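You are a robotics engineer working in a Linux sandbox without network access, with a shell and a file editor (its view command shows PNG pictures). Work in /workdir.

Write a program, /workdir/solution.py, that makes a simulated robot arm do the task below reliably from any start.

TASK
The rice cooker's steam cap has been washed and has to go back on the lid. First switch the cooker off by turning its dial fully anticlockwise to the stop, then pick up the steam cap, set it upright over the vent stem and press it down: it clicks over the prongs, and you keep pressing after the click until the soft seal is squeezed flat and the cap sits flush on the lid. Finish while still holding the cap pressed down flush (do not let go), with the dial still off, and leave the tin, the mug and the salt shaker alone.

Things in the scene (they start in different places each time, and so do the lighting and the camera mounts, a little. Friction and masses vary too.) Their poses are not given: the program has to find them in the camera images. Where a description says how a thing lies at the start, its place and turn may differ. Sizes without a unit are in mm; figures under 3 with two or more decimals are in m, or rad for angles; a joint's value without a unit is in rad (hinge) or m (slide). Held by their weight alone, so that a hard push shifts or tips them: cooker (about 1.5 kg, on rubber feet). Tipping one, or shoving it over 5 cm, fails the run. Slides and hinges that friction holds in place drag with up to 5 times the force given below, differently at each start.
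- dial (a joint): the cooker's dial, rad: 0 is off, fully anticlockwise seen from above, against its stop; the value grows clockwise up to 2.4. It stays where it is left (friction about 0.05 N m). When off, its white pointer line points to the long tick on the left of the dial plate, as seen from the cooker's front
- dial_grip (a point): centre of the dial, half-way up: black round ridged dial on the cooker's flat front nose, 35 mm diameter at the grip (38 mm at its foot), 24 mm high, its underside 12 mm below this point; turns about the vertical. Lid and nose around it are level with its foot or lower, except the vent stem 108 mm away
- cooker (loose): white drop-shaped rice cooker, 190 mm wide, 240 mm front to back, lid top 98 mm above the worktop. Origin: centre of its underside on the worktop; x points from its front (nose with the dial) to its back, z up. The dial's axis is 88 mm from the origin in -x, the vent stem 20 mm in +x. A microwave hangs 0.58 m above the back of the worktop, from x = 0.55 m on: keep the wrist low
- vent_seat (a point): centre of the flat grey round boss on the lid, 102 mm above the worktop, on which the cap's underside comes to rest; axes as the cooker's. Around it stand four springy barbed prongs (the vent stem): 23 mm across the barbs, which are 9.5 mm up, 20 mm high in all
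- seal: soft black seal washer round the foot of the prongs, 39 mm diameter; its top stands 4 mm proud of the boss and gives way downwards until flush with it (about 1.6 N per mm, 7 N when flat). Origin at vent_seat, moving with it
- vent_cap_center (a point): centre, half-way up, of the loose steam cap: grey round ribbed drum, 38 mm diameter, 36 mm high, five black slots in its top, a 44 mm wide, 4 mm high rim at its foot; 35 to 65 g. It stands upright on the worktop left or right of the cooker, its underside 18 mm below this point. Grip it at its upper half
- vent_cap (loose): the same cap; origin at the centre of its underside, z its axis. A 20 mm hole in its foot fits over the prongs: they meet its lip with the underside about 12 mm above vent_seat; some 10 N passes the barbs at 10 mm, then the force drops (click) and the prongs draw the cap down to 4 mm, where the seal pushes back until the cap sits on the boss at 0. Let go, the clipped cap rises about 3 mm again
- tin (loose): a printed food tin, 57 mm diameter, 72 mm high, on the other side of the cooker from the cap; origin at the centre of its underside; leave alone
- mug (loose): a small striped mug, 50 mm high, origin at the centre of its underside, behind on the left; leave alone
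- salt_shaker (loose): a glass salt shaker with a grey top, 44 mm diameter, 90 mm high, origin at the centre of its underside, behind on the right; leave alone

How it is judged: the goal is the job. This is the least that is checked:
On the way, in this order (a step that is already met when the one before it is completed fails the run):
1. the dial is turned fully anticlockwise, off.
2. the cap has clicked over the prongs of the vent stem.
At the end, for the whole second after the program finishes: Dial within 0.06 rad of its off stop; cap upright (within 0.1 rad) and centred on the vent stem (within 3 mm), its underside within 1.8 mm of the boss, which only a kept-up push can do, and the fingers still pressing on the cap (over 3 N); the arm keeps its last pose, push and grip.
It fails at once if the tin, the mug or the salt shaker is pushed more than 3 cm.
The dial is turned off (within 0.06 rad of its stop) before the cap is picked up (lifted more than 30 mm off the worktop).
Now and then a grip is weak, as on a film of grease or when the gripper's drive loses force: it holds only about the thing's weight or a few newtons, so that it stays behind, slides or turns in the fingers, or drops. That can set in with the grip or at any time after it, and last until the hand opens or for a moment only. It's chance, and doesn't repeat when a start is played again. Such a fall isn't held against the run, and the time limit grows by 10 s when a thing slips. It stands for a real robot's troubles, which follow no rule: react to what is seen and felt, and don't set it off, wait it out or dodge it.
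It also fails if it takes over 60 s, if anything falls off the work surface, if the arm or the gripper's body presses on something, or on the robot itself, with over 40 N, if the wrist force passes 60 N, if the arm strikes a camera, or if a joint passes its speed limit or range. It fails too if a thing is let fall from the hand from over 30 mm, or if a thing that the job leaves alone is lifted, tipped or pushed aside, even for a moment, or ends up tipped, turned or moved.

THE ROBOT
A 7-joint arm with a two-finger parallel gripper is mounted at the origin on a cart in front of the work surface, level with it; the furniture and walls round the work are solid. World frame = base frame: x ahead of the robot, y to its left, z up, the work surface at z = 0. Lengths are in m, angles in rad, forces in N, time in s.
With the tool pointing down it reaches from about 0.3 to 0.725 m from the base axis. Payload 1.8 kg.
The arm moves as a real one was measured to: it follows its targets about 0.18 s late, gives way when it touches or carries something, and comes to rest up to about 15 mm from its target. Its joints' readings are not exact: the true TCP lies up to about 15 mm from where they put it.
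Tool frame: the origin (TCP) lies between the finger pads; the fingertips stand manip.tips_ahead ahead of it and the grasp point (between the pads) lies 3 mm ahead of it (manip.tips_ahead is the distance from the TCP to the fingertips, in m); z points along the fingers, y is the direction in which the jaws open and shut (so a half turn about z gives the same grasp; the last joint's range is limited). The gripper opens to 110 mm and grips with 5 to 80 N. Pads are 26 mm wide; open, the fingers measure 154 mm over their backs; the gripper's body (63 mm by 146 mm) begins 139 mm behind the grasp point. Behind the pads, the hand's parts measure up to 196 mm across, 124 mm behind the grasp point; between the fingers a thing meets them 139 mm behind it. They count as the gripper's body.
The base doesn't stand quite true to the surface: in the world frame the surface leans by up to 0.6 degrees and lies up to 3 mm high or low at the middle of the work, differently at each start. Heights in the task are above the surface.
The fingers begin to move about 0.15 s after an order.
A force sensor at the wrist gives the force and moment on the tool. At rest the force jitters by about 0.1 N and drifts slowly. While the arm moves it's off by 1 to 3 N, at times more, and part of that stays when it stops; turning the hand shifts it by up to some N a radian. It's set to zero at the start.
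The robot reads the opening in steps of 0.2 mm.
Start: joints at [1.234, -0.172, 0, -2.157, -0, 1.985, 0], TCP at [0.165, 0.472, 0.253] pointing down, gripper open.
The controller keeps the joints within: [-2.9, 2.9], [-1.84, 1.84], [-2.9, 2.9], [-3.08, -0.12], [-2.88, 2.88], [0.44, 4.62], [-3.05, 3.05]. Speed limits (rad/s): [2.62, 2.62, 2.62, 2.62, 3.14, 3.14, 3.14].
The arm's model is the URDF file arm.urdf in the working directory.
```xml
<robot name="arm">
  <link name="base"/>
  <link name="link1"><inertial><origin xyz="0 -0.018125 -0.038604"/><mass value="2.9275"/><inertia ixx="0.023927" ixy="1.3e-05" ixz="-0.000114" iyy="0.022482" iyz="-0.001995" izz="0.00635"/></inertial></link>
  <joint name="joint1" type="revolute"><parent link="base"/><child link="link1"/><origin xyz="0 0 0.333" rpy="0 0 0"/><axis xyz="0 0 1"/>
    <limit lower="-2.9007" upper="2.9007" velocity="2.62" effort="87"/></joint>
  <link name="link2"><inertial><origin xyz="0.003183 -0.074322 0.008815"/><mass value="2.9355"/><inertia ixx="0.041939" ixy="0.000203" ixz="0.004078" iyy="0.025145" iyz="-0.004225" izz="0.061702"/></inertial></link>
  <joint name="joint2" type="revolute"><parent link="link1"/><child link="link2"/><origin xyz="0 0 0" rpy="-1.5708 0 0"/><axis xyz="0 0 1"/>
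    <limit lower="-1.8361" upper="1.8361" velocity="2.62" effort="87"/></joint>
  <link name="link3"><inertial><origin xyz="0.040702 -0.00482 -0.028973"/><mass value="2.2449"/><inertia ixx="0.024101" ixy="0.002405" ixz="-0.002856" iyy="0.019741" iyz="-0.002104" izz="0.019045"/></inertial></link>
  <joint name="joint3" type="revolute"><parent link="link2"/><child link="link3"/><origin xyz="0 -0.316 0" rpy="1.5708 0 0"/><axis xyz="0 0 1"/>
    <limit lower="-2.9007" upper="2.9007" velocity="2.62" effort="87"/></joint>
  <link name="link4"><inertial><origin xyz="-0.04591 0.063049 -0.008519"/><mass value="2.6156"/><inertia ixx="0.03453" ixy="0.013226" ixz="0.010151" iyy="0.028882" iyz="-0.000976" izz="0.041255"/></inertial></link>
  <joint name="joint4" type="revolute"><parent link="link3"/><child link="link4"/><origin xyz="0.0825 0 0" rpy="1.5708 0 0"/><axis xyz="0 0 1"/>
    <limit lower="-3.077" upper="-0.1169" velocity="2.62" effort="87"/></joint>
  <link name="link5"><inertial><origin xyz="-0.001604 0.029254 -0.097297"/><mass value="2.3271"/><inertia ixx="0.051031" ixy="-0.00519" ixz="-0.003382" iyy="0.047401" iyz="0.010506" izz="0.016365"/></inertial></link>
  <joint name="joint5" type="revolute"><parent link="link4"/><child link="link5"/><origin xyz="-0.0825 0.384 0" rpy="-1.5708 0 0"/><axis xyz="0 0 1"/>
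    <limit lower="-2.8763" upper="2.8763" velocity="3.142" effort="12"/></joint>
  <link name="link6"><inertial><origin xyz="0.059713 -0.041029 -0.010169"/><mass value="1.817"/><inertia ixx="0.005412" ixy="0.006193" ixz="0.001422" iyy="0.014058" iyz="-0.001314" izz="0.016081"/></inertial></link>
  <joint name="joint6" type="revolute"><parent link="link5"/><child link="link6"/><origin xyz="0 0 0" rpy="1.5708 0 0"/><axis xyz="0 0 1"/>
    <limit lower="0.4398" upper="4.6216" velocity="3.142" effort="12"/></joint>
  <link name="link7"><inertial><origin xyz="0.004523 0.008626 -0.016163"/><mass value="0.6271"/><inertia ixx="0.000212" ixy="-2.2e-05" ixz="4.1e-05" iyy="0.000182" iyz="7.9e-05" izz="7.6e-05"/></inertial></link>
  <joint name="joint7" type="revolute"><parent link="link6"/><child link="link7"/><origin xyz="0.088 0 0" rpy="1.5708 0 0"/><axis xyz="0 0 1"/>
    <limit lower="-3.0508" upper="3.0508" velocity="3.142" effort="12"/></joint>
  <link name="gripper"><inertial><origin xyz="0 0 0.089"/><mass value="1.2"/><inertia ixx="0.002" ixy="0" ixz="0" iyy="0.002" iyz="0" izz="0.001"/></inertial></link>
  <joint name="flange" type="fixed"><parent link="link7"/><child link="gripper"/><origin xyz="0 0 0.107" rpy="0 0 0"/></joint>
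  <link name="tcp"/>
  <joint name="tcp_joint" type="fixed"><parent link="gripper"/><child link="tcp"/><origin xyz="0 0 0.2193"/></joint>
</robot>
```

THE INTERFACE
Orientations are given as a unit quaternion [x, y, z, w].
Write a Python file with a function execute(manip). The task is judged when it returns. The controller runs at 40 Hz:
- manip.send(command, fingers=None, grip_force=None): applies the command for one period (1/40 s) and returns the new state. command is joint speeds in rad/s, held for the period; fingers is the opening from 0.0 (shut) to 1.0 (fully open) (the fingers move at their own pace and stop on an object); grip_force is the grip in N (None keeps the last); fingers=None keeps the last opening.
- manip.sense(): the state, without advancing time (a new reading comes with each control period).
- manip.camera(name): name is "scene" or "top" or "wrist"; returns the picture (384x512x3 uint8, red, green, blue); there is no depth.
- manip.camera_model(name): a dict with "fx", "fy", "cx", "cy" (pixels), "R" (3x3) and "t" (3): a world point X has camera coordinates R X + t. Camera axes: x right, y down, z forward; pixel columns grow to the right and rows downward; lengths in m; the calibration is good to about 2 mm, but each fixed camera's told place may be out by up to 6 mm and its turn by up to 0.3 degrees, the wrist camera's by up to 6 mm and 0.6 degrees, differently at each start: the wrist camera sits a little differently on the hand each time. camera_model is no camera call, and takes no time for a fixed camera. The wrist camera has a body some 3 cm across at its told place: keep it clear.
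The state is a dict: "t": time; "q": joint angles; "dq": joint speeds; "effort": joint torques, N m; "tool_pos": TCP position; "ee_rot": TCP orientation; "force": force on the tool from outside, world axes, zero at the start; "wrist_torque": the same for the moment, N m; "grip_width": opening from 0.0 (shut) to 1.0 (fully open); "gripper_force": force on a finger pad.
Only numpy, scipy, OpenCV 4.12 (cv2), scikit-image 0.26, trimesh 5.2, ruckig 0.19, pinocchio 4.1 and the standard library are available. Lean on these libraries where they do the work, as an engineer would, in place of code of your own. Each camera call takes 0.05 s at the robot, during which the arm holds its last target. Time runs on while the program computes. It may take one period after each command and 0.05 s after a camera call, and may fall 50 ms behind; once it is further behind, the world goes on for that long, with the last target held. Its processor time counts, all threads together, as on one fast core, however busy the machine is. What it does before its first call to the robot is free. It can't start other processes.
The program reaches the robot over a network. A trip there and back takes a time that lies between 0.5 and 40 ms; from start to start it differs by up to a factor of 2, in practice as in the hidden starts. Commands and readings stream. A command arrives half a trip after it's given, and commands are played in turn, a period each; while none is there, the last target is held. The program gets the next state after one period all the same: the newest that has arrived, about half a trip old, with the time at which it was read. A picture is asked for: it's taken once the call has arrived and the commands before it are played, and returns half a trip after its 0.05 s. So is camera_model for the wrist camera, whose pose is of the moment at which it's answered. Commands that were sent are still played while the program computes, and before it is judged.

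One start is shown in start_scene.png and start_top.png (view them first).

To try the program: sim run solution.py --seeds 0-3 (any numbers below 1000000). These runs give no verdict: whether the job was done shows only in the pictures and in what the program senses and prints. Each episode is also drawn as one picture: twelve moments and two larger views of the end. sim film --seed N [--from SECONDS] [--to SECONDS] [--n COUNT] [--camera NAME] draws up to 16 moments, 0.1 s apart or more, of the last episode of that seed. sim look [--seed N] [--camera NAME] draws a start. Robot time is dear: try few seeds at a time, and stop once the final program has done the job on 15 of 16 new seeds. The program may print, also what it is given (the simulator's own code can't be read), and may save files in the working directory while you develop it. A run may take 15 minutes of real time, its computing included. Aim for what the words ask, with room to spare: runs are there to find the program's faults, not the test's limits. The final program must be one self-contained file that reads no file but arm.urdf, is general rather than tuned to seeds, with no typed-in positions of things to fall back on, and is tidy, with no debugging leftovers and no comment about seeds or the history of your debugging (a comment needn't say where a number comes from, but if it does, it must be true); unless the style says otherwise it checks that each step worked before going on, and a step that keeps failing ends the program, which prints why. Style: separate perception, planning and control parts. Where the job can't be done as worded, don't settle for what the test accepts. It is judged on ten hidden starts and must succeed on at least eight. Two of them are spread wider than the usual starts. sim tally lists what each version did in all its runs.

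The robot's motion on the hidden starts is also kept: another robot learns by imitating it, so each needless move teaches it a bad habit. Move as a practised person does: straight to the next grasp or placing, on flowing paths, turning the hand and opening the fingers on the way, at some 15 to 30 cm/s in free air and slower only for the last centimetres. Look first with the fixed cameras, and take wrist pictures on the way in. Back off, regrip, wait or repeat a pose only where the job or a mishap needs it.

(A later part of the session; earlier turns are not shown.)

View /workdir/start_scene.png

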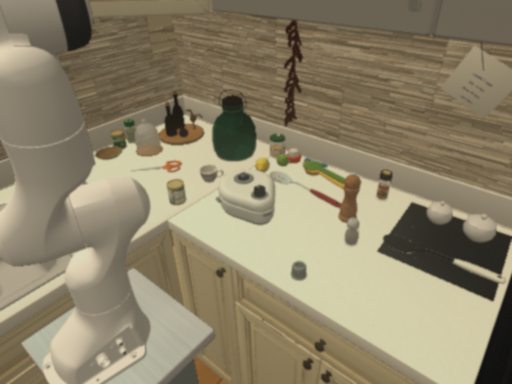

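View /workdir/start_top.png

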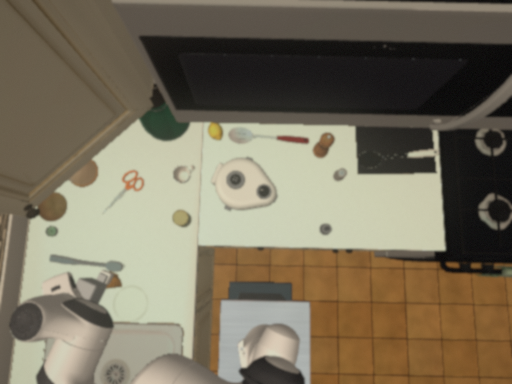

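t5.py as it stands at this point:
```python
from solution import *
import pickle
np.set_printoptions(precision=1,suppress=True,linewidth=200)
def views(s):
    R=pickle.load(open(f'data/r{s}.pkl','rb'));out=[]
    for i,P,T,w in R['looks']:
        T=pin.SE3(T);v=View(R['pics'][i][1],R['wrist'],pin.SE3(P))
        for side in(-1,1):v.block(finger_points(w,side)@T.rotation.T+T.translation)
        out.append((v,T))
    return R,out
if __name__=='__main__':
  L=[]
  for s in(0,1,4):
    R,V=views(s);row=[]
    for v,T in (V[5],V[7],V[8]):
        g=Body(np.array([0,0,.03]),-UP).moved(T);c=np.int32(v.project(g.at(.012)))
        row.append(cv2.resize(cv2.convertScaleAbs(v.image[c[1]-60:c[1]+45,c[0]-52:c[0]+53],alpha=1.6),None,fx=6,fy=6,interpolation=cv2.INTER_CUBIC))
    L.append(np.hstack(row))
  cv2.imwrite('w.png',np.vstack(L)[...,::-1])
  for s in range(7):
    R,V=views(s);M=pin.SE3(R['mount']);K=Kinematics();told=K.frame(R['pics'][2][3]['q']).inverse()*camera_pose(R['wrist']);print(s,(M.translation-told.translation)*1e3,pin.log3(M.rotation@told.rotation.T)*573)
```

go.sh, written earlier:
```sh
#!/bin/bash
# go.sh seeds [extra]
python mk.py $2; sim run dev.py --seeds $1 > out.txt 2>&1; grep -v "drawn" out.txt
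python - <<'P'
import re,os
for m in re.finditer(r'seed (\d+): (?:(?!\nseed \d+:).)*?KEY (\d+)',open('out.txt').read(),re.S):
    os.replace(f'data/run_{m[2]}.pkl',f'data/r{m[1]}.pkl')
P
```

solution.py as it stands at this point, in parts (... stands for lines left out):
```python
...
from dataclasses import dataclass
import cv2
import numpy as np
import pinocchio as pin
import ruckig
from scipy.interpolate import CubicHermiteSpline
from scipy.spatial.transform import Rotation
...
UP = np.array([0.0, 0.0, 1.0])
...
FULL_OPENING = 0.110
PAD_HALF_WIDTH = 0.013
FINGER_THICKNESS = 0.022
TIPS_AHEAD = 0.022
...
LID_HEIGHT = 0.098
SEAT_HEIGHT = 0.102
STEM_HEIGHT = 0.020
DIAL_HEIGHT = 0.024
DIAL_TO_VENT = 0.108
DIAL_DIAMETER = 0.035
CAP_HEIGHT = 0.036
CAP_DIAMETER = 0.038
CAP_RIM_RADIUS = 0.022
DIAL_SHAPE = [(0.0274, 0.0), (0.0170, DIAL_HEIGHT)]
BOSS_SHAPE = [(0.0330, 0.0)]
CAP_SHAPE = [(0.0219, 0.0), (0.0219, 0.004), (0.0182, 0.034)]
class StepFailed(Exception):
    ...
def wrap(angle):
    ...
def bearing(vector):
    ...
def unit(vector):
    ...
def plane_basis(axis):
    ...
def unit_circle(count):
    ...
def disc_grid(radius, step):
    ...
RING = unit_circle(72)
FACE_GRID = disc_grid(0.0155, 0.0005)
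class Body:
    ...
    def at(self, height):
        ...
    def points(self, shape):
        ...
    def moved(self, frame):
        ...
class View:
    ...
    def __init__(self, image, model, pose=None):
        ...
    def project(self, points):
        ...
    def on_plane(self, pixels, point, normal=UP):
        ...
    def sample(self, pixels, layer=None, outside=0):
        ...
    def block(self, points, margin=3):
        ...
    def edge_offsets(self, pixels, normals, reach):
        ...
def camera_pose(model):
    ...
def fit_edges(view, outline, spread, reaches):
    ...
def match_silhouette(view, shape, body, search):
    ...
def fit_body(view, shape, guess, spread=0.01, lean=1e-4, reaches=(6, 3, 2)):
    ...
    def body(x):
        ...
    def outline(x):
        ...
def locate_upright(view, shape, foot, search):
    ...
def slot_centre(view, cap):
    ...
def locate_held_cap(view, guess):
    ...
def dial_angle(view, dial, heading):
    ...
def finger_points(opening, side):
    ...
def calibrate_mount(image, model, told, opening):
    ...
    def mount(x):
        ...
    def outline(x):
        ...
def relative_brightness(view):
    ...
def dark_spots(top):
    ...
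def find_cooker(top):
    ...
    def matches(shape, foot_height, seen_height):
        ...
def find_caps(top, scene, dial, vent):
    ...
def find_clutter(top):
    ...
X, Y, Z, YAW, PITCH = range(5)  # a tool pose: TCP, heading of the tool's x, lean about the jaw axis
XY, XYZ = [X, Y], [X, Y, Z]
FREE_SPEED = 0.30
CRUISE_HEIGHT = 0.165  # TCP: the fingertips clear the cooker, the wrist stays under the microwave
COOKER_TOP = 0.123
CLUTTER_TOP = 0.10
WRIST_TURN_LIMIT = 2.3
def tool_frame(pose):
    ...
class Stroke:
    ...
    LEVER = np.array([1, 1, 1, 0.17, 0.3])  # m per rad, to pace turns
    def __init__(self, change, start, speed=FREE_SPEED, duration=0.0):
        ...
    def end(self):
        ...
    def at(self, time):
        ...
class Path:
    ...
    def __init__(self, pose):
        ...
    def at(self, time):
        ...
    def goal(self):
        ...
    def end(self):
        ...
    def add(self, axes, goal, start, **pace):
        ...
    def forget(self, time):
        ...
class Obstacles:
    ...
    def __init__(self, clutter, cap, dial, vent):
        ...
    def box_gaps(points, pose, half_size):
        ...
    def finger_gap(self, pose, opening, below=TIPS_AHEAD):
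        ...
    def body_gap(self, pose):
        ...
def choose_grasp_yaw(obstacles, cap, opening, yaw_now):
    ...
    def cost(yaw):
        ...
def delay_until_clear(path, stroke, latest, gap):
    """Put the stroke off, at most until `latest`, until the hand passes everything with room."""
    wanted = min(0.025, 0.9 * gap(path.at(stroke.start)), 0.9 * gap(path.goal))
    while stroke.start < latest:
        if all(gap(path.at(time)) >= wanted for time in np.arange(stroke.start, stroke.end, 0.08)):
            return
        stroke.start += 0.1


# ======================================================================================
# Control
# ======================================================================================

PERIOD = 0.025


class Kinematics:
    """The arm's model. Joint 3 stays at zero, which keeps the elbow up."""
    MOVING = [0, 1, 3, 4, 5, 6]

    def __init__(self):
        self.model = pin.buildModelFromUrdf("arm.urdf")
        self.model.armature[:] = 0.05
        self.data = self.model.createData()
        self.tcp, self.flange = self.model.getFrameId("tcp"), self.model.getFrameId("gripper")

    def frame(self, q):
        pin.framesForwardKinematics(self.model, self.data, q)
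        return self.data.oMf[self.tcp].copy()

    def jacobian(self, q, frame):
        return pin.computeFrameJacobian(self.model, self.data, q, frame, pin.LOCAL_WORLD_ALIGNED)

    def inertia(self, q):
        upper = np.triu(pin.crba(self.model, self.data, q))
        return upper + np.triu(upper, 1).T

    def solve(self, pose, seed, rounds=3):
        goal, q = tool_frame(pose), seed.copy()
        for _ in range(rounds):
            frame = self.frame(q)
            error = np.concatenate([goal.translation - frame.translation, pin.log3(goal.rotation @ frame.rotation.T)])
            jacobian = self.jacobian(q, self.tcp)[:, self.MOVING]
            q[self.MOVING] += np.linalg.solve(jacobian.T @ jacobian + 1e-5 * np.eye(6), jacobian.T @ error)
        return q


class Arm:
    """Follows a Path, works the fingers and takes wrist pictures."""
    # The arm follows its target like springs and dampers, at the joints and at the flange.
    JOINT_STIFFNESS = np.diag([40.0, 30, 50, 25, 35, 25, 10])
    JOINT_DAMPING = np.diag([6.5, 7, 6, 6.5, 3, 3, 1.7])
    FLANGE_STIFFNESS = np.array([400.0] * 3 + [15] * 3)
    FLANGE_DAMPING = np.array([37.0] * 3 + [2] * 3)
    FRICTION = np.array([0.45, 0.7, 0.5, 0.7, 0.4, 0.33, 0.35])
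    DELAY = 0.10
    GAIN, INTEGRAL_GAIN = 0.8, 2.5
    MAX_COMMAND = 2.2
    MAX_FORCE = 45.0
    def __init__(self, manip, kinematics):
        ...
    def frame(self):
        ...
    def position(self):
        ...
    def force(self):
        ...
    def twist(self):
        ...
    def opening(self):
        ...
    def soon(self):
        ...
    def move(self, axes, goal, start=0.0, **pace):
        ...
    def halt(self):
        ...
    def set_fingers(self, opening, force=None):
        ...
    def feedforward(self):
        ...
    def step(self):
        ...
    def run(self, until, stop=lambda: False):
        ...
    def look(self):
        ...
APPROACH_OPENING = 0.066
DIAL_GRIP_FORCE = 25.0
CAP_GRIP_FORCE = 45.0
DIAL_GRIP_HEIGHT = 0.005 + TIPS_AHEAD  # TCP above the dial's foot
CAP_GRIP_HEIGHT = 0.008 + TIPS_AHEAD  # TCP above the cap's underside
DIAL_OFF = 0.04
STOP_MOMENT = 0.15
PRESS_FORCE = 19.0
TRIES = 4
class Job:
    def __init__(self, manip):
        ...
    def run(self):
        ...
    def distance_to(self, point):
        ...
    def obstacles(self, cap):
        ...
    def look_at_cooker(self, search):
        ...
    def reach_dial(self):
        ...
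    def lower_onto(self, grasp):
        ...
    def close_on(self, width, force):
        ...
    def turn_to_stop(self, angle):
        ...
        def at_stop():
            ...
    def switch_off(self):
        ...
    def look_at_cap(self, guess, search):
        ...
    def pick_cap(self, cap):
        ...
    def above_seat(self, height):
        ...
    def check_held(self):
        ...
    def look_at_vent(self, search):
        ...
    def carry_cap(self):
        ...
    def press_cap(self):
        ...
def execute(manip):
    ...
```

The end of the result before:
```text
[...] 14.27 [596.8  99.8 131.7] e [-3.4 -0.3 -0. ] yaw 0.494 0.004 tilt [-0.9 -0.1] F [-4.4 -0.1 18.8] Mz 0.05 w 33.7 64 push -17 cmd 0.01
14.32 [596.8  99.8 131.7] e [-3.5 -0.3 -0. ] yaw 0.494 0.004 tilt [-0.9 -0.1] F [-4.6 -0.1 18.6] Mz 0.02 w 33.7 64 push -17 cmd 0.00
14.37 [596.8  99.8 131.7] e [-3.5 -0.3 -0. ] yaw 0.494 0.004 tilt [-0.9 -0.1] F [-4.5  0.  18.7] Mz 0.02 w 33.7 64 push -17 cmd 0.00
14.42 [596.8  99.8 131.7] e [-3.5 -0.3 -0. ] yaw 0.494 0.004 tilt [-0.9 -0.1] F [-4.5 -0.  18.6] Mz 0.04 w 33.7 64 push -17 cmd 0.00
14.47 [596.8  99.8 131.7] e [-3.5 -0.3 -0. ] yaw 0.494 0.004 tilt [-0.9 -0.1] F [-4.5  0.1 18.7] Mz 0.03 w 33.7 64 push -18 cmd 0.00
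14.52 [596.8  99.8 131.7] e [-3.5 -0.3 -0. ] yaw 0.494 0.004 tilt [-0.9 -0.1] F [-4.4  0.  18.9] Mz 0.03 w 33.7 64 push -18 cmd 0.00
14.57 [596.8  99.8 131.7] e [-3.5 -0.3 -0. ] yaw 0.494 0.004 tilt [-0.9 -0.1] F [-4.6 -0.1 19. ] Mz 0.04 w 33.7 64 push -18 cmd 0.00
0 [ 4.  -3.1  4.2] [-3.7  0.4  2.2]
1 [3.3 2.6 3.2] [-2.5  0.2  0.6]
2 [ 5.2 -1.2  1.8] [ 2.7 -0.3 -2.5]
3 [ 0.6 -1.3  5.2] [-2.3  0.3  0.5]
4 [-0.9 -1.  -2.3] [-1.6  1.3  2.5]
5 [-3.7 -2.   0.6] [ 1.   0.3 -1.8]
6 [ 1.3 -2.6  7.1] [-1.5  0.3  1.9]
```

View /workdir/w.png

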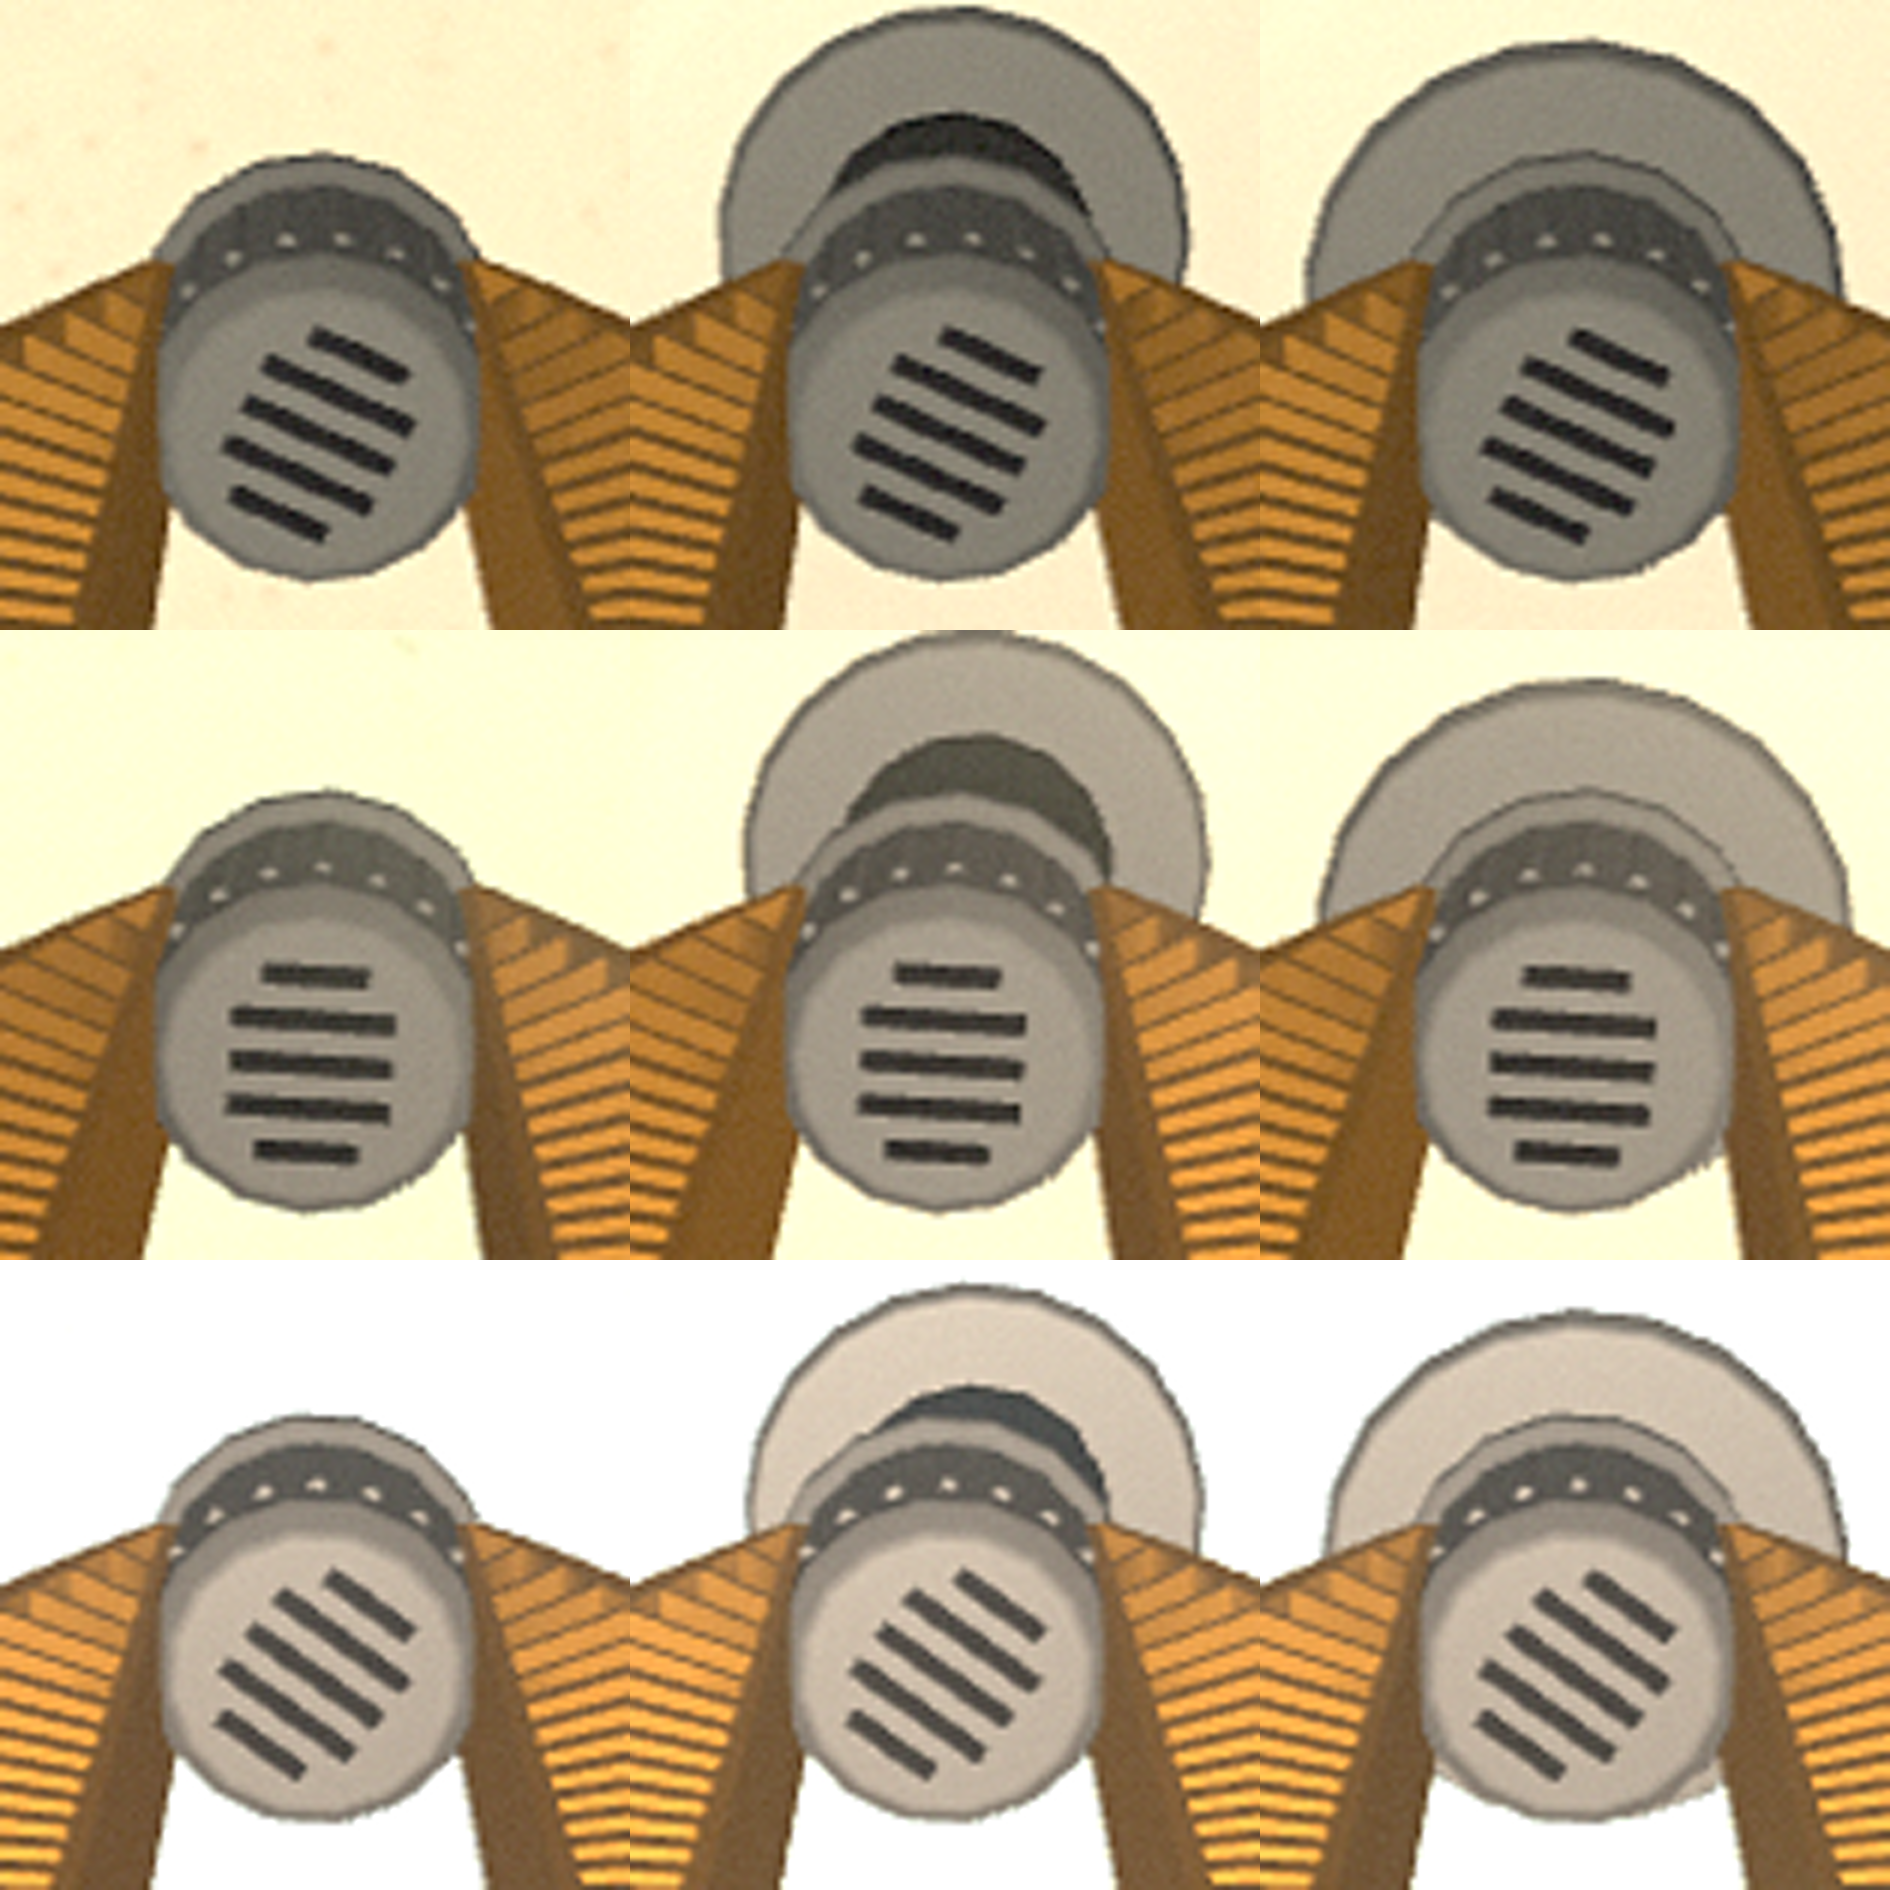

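```bash
cd /workdir; cat > t6.py <<'E'
from t5 import *
import solution as S
np.set_printoptions(precision=2,suppress=True,linewidth=200)
K=Kinematics();D={s:views(s) for s in range(7)}
for off in (0,.001,.002):
  o=[]
  for s,(R,V) in D.items():
    told=K.frame(R['pics'][2][3]['q']).inverse()*camera_pose(R['wrist'])
    a=calibrate_mount(R['pics'][2][1],R['wrist'],told,.10995+off)
    try: b=calibrate_mount(V[4][0].image,R['wrist'],a,R['looks'][4][3]+off)
    except StepFailed: continue
    o.append(np.r_[(a.translation-told.translation)*1e3,(b.translation-a.translation)*1e3,pin.log3(b.rotation@a.rotation.T)*57.3])
  print(off,np.mean(o,0),np.std(o,0))
# boss vs seal, boss vs dial
for Rb,h in((.033,0),(.033,.004),(.0328,.004),(.0326,.004),(.0328,.006)):
  o=[];p=[]
  for s,(R,V) in D.items():
    ev=[l for l in R['ev'] if 'fit_body' in l];g=lambda l:np.array(l.split('[')[1].split(']')[0].split(),float)/1e3
    for k in(0,1,2):
        v,T=V[k];b,sup=fit_body(v,[(Rb,0),(Rb,-h)],Body(g(ev[2*k+1]),UP));se,s2=fit_body(v,[(.0194,0),(.0194,.004)],b,reaches=(3,2,2));d=fit_body(v,DIAL_SHAPE,Body(g(ev[2*k]),UP))[0]
        if sup>.9:o.append(np.r_[T.rotation.T@(se.foot-b.foot),np.linalg.norm((d.foot-b.foot)[:2]),(b.foot-d.foot)[2],k/1e3]*1e3)
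    if len(V)>8:
        v,T=V[8];cap=Body(np.array([0,0,.03]),-UP).moved(T);v.block(cap.points(CAP_SHAPE));b,sup=fit_body(v,[(Rb,0),(Rb,-h)],Body(g(ev[-1]),UP));v.blocked[:]=0
        hl=[l for l in R['ev'] if 'check_held' in l][0];pk=[l for l in R['ev'] if 'pick_cap' in l][0];p.append(np.r_[T.inverse().act(b.foot)-g(hl),T.inverse().act(b.foot)-g(pk)]*1e3)
  o=np.array(o);print(Rb,h,'far',o[o[:,-1]==0].mean(0),'near',o[o[:,-1]==2].mean(0),o[o[:,-1]==2].std(0),'\n   seat-held',np.mean(p,0),np.std(p,0))
for r0,r1,z1 in((.0219,.0182,.034),(.0219,.0182,.035),(.0219,.0186,.033),(.0219,.0188,.032),(.0219,.019,.032),(.0217,.0186,.033),(.0217,.0188,.032)):
  S.CAP_SHAPE[:]=[(r0,0),(r0,.004),(r1,z1)];o=[]
  for s,(R,V) in D.items():
    ev=[l for l in R['ev'] if 'look_at_cap' in l];v,T=V[4];c=fit_body(v,CAP_SHAPE,Body(g(ev[1]),UP))[0];sl=slot_centre(v,c)
    v,T2=V[5];h=locate_held_cap(v,Body(np.array([0,0,.03]),-UP).moved(T2)).moved(T2.inverse())
    o.append(np.r_[T.rotation.T@(sl-c.at(.036))*1e3,(c.foot-g(ev[1]))[2]*1e3,(h.foot-g([l for l in R['ev'] if 'pick_cap' in l][0]))*1e3,h.axis[:2]*57.3])
  print(r0,r1,z1,np.mean(o,0),np.std(o,0))
E
python t6.py
```

```text
0 [ 1.4  -1.22  2.83  0.08 -0.03 -0.32 -0.01  0.01  0.  ] [2.84 1.72 2.87 0.13 0.4  0.06 0.07 0.04 0.09]
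0.001 [ 2.22 -1.2   0.86  0.52 -0.04 -1.68 -0.01  0.03  0.01] [2.95 1.8  2.9  0.14 0.39 0.06 0.06 0.05 0.1 ]
0.002 [ 2.94 -1.19 -1.14  1.1  -0.06 -3.   -0.01  0.02  0.  ] [2.94 1.84 2.94 0.23 0.36 0.05 0.06 0.07 0.09]
0.033 0 far [  0.86  -0.77   4.32 107.6    2.01   0.  ] near [  0.2   -1.88   3.13 107.46   0.61   2.  ] [0.5  0.84 0.46 0.19 0.97 0.  ] 
   seat-held [ 3.13  0.43 -4.79  3.58  0.64 -3.04] [0.48 0.57 0.4  1.3  0.59 1.5 ]
0.033 0.004 far [  0.75  -0.68   3.95 107.69   1.64   0.  ] near [  0.31  -1.24   2.21 107.85  -0.08   2.  ] [0.35 0.5  0.33 0.26 0.81 0.  ] 
   seat-held [ 2.78  0.39 -6.36  3.23  0.61 -4.61] [0.4  0.56 0.44 1.26 0.58 1.12]
0.0328 0.004 far [  0.98  -0.87   5.64 107.52   3.22   0.  ] near [  0.39  -1.59   3.58 107.55   1.28   2.  ] [0.44 0.65 0.34 0.23 0.79 0.  ] 
   seat-held [ 3.2   0.38 -7.8   3.65  0.6  -6.05] [0.41 0.56 0.49 1.25 0.58 0.97]
0.0326 0.004 far [  1.17  -1.04   7.11 107.35   4.8    0.  ] near [  0.47  -1.94   4.9  107.24   2.62   2.  ] [0.52 0.8  0.35 0.21 0.81 0.  ] 
   seat-held [ 3.59  0.39 -9.07  4.04  0.61 -7.32] [0.43 0.56 0.45 1.27 0.58 1.23]
0.0328 0.006 far [  0.9   -0.83   5.4  107.56   3.05   0.  ] near [  0.7   -1.1    3.51 107.51   0.86   2.  ] [0.37 0.64 0.16 0.32 0.59 0.  ] 
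   seat-held [ 3.    0.39 -8.51  3.45  0.61 -6.76] [0.44 0.56 0.65 1.24 0.58 1.02]
0.0219 0.0182 0.034 [-0.6  -0.28  0.    0.02  0.4   0.19  1.75 -1.08 -0.46] [0.26 0.29 0.   0.06 1.19 0.08 1.07 0.4  0.29]
0.0219 0.0182 0.035 [-0.81 -0.26  0.   -1.61 -0.05  0.19  4.08 -1.41 -0.46] [0.23 0.2  0.   0.24 1.23 0.09 1.11 0.37 0.3 ]
0.0219 0.0186 0.033 [-0.65 -0.26  0.   -0.57  0.43  0.18  1.61 -1.08 -0.46] [0.27 0.23 0.   0.15 1.18 0.06 1.04 0.41 0.3 ]
0.0219 0.0188 0.032 [-0.58 -0.27  0.    0.05  0.68  0.17  0.37 -0.89 -0.45] [0.3  0.26 0.   0.31 1.18 0.07 1.1  0.43 0.32]
0.0219 0.019 0.032 [-0.71 -0.28  0.   -1.06  0.46  0.16  1.44 -1.07 -0.45] [0.28 0.18 0.   0.21 1.18 0.06 1.08 0.42 0.3 ]
0.0217 0.0186 0.033 [-0.7  -0.24  0.    0.52  0.8   0.18  0.96 -1.22 -0.48] [0.26 0.31 0.   0.14 1.18 0.07 0.97 0.36 0.32]
0.0217 0.0188 0.032 [-0.62 -0.26  0.    1.16  1.04  0.17 -0.28 -1.04 -0.46] [0.28 0.35 0.   0.22 1.17 0.09 1.02 0.38 0.34]
```

```bash
cd /workdir; sed -i 's/MAX_FORCE = 45.0/MAX_FORCE = 70.0/' solution.py; cat > x_cal.py <<'E'

_run=Job.run
def run(self):
    _run(self);arm=self.arm
    arm.push*=0;arm.set_fingers(.040);arm.path.base[Z]+=.002;arm.run(arm.clock+.6);arm.look()
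    arm.set_fingers(.11);arm.touching=False;arm.run(arm.clock+.4);arm.look()
    arm.move([Z],arm.path.goal[Z]+.025);y=arm.move([YAW],-1.5);arm.run(y.end+.3);arm.look()
    for yaw in(0,1.5):
        y=arm.move([YAW],yaw);arm.run(y.end+.3);arm.look()
Job.run=run
E
./go.sh 7-8 x_cal.py
cat > t7.py <<'E'
from t5 import *
np.set_printoptions(precision=2,suppress=True,linewidth=200)
g=lambda l:np.array(l.split('[')[1].split(']')[0].split(),float)/1e3
L=[]
for s in(7,8):
    R,V=views(s);ev=[l for l in R['ev'] if 'fit_body' in l];print([l for l in R['ev'] if 'held' in l])
    for v,T in V[8:]:
        v.block(Body(g(ev[-1])-[0.002,0,0],UP).points(CAP_SHAPE));b,sup=fit_body(v,BOSS_SHAPE,Body(g(ev[-1]),UP));sl=slot_centre(v,Body(b.foot+[0,0,.003],UP))
        print(b.foot*1e3,'%.2f'%sup,'in tool',T.inverse().act(b.foot)*1e3,'slot-boss',T.rotation.T@(sl-b.foot)*1e3,v.project(sl),v.project(b.foot))
        c=np.int32(v.project(b.foot));L.append(cv2.resize(cv2.convertScaleAbs(v.image[c[1]-55:c[1]+55,c[0]-55:c[0]+55],alpha=1.4),None,fx=5,fy=5,interpolation=cv2.INTER_CUBIC))
cv2.imwrite('w.png',np.vstack([np.hstack(L[:3]),np.hstack(L[3:6])])[...,::-1])
E
python t7.py
```

View /workdir/w.png

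```text
seed 7: ran (21.93 s)
  peaks (forces smoothed over 0.04 s; joint_speed as a share of its limit): {'wrist_N': 19.67, 'joint_speed': 0.56}
  printed:
    height -0.006214633893082966 19.05978905623798
    DONE
    KEY 24658 t 20.4 force [-0.1 -0.1  0.1]
seed 8: ran (23.07 s)
  peaks (forces smoothed over 0.04 s; joint_speed as a share of its limit): {'wrist_N': 19.26, 'joint_speed': 0.56}
  printed:
    height -0.006706434979757925 19.243702995565663
    DONE
    KEY 44466 t 21.6 force [ 0.2 -0.1 -0.1]
2 run
['5.60-8.33 pick_cap None held [-0.4  0.  29.9] ax [ -0.   -0.  -57.3]', '8.71-8.71 check_held None held [ 0.4  0.1 31.7] ax [ -1.1  -0.6 -57.3]']
[500.71  86.11 106.71] 0.46 in tool [ 3.93  0.11 26.97] slot-boss [ -2.    -0.47 -38.97] [256.44 236.42] [257.63 214.98]
[500.98  86.01 107.15] 0.40 in tool [ 1.2  -0.24 30.99] slot-boss [ -1.81  -0.27 -38.99] [256.29 237.97] [257.22 216.93]
[500.96  86.   106.98] 0.76 in tool [ 1.64 -0.16 30.3 ] slot-boss [ -2.22  -0.51 -38.99] [256.03 238.33] [257.31 216.64]
[501.07  85.14 107.52] 0.81 in tool [ 0.33 -0.94 52.48] slot-boss [ -1.31   0.6  -39.  ] [256.88 227.37] [256.59 210.18]
[501.09  85.1  107.51] 0.79 in tool [ 0.58  0.19 53.45] slot-boss [ -1.76  -0.23 -39.  ] [257.32 227.18] [257.98 209.55]
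[501.12  85.35 108.09] 0.83 in tool [ 0.52  0.77 52.87] slot-boss [ -0.96  -0.74 -39.  ] [257.41 226.44] [258.68 209.82]
['5.81-9.29 pick_cap None held [-0.7  0.  29.7] ax [ -0.1   0.  -57.3]', '9.67-9.67 check_held None held [-2.3  0.2 33.1] ax [ -1.6  -0.3 -57.3]']
[569.89  -5.92 104.66] 0.42 in tool [ 0.68  0.52 29.07] slot-boss [ -1.58   0.16 -38.98] [257.48 240.89] [257.88 219.45]
[570.23  -6.04 104.9 ] 0.38 in tool [-2.35 -0.01 33.2 ] slot-boss [ -1.89  -0.45 -39.  ] [255.75 243.41] [257.22 221.61]
[570.31  -6.1  105.72] 0.78 in tool [-1.29 -0.09 31.33] slot-boss [ -1.76  -0.46 -38.99] [255.56 242.77] [257.09 221.04]
[570.04  -6.99 105.98] 0.75 in tool [-0.47  2.35 54.23] slot-boss [ -1.17  -0.58 -39.  ] [259.43 228.63] [260.41 211.48]
[570.38  -6.98 106.67] 0.76 in tool [-1.95  0.17 54.56] slot-boss [ -1.15   0.07 -39.  ] [257.26 230.42] [257.76 213.08]
[570.15  -6.51 106.71] 0.81 in tool [-0.15 -2.34 54.07] slot-boss [ -0.78  -0.08 -39.  ] [253.48 227.71] [254.7  211.12]
```

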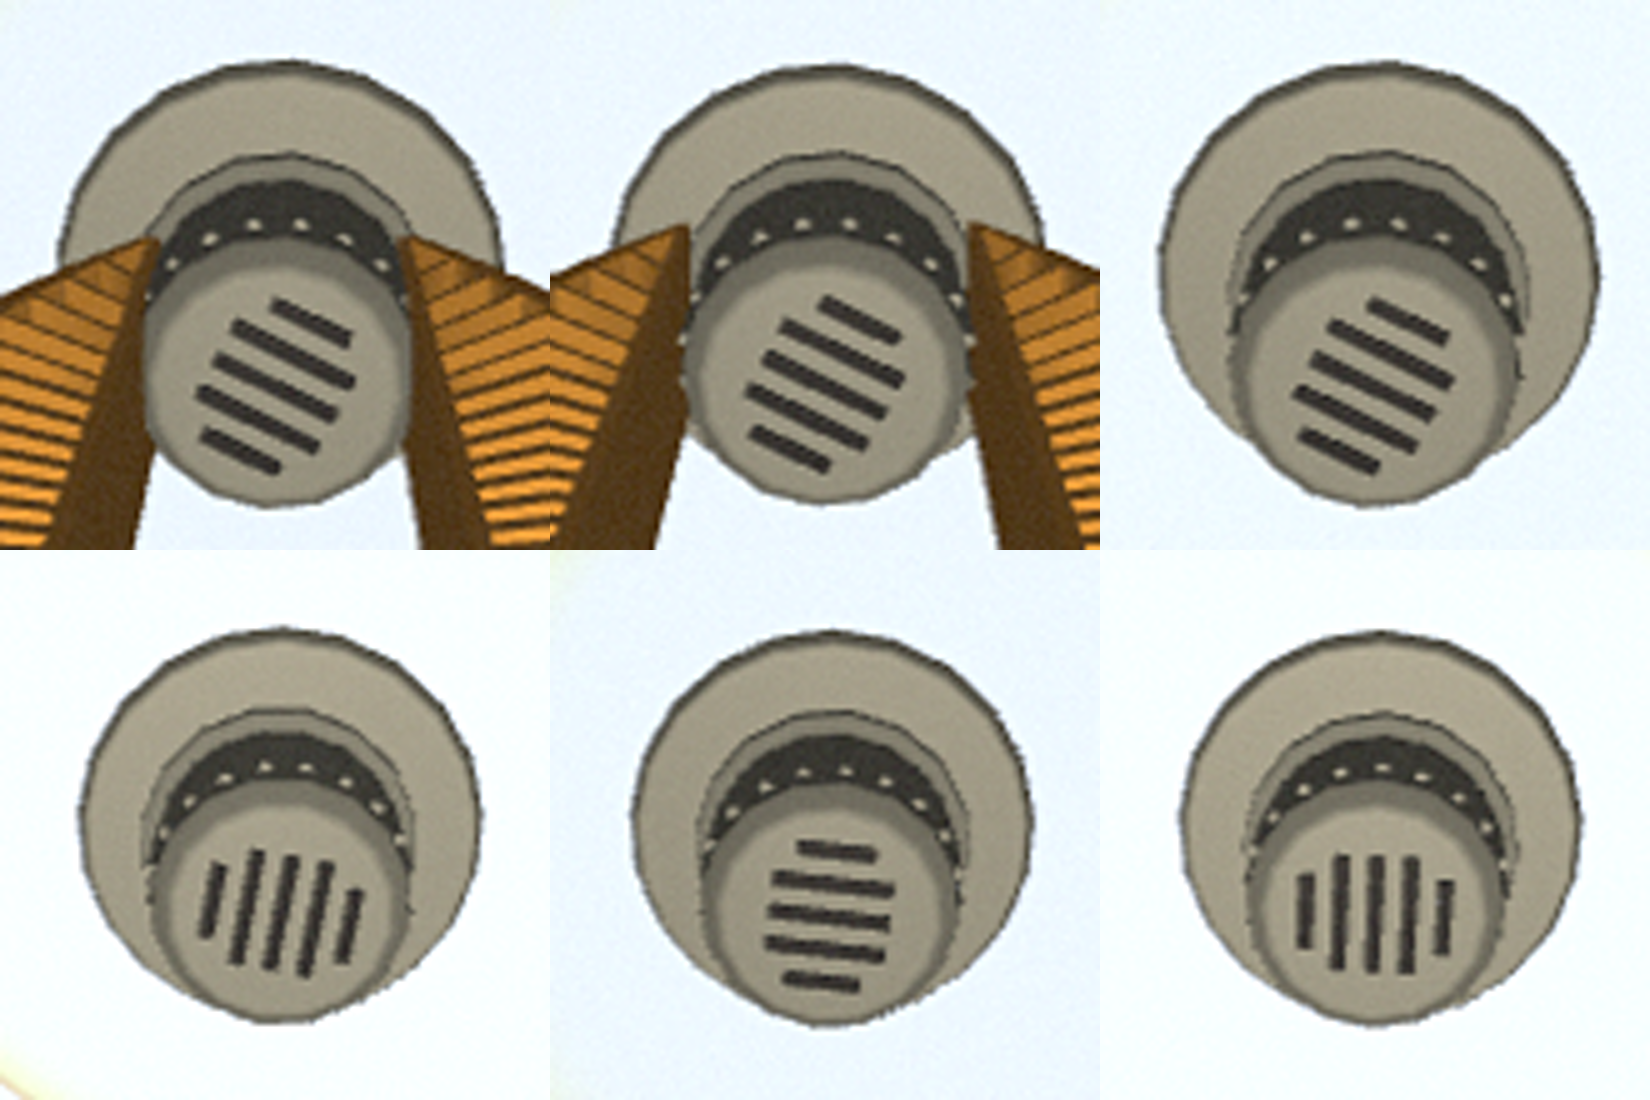

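```bash
cd /workdir; cat > t8.py <<'E'
from t5 import *
import solution as S
np.set_printoptions(precision=2,suppress=True,linewidth=200)
g=lambda l:np.array(l.split('[')[1].split(']')[0].split(),float)/1e3
D={s:views(s) for s in (0,1,3,4,5,6,7,8)}
for B in ([(.033,-.002)],[(.0328,-.001),(.0328,-.004)],[(.0327,-.001),(.0327,-.005)],[(.0326,-.0005),(.0326,-.006)]):
  o=[];p=[];q=[]
  for s,(R,V) in D.items():
    ev=[l for l in R['ev'] if 'fit_body' in l]
    v,T=V[2];b=fit_body(v,B,Body(g(ev[5]),UP))[0];d=fit_body(v,DIAL_SHAPE,Body(g(ev[4]),UP))[0];se=fit_body(v,[(.0192,0),(.0192,.004)],b,reaches=(3,2,2))[0]
    keep=v.blocked.copy();v.blocked[int(v.project(b.foot)[1]):]=255;b2=fit_body(v,B,b)[0];v.blocked=keep
    o.append(np.r_[T.rotation.T@(b2.foot-b.foot),np.linalg.norm((d.foot-b.foot)[:2]),(b.foot-d.foot)[2],T.rotation.T@(se.foot-b.foot)]*1e3)
    for k,(v,T) in enumerate(V[8:]):
        v.block(Body(g(ev[-1])-[0.002,0,0],UP).points(CAP_SHAPE));b,sup=fit_body(v,B,Body(g(ev[-1]),UP));sl=slot_centre(v,Body(b.foot+[0,0,.003*(k>0)],UP))
        (q if k else p).append(np.r_[(T.rotation.T@(sl-b.foot))[:2],T.inverse().act(b.foot)]*1e3)
  print(B,'\n half-full,dist,dz,seal',np.mean(o,0),'\n seated',np.mean(p,0),'free',np.array(q)[:,0])
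for r0,r1,z1 in((.0219,.0182,.034),(.0216,.0180,.033),(.0216,.018,.032),(.0216,.0182,.031),(.0216,.0184,.03),(.0214,.018,.032),(.0214,.0182,.031),(.0214,.0184,.03),(.0214,.0178,.032)):
  S.CAP_SHAPE[:]=[(r0,0),(r0,.004),(r1,z1)];o=[]
  for s,(R,V) in D.items():
    ev=[l for l in R['ev'] if 'look_at_cap' in l];v,T=V[4];c=fit_body(v,CAP_SHAPE,Body(g(ev[1]),UP))[0];sl=slot_centre(v,c)
    v,T2=V[5];h=locate_held_cap(v,Body(np.array([0,0,.03]),-UP).moved(T2)).moved(T2.inverse())
    o.append(np.r_[(T.rotation.T@(sl-c.at(.036)))[0]*1e3,(g([l for l in R['ev'] if 'pick_cap' in l][0])-(c.foot-g(ev[1])))[2]*1e3,h.foot*1e3,h.axis[:2]*57.3])
  print(r0,r1,z1,np.mean(o,0),np.std(o,0))
E
python t8.py
```

```text
[(0.033, -0.002)] 
 half-full,dist,dz,seal [ -0.    -0.08   0.13 107.36   2.42  -0.07  -1.47   3.12] 
 seated [-1.53 -0.22  3.01  0.55 25.12] free [-1.06 -1.45 -0.69 -1.11 -0.31 -1.2  -1.02 -0.83 -0.69 -0.31]
[(0.0328, -0.001), (0.0328, -0.004)] 
 half-full,dist,dz,seal [  0.25  -0.65   1.49 107.5    1.74   0.05  -1.27   2.47] 
 seated [-1.    0.04  3.25  0.54 22.94] free [-0.49 -1.46 -0.7  -1.13 -0.37 -0.02 -1.02 -0.83 -0.67 -0.32]
[(0.0327, -0.001), (0.0327, -0.005)] 
 half-full,dist,dz,seal [  0.33  -0.81   1.87 107.5    2.02   0.08  -1.25   2.74] 
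 seated [-0.74  0.24  3.38  0.54 21.73] free [ 0.1  -1.28 -0.6  -1.03 -0.27  0.39 -0.84 -0.67 -0.54 -0.24]
[(0.0326, -0.0005), (0.0326, -0.006)] 
 half-full,dist,dz,seal [  0.43  -1.08   2.48 107.59   1.62   0.13  -1.13   2.32] 
 seated [-0.5   0.4   3.48  0.52 20.72] free [ 0.47 -1.26 -0.61 -1.04 -0.32  1.02 -0.84 -0.67 -0.58 -0.24]
0.0219 0.0182 0.034 [-0.69 29.81 -0.1   0.19 31.76 -1.16 -0.5 ] [0.3  0.58 2.05 0.08 1.01 0.41 0.26]
0.0216 0.018 0.033 [-0.42 25.44  1.09  0.23 27.5  -0.84 -0.61] [0.39 0.58 2.   0.18 0.95 0.38 0.59]
0.0216 0.018 0.032 [-0.27 23.84  1.53  0.24 25.23 -0.48 -0.67] [0.35 0.54 1.96 0.19 0.9  0.4  0.8 ]
0.0216 0.0182 0.031 [-0.22 23.29  1.77  0.22 23.98 -0.27 -0.68] [0.35 0.52 1.96 0.22 0.92 0.4  0.9 ]
0.0216 0.0184 0.03 [-0.16 22.8   1.99  0.21 22.83 -0.05 -0.66] [0.36 0.52 1.92 0.2  0.83 0.4  0.91]
0.0214 0.018 0.032 [-0.23 22.7   1.9   0.25 24.54 -0.61 -0.71] [0.45 0.57 1.96 0.24 0.84 0.35 0.97]
0.0214 0.0182 0.031 [-0.17 22.17  2.13  0.23 23.33 -0.4  -0.7 ] [0.41 0.51 1.95 0.24 0.85 0.36 1.01]
0.0214 0.0184 0.03 [-0.12 21.66  2.36  0.23 22.12 -0.19 -0.66] [0.38 0.54 1.92 0.22 0.77 0.36 1.04]
0.0214 0.0178 0.032 [-0.15 21.64  2.11  0.26 23.48 -0.42 -0.72] [0.37 0.57 1.96 0.28 0.85 0.34 1.09]
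```

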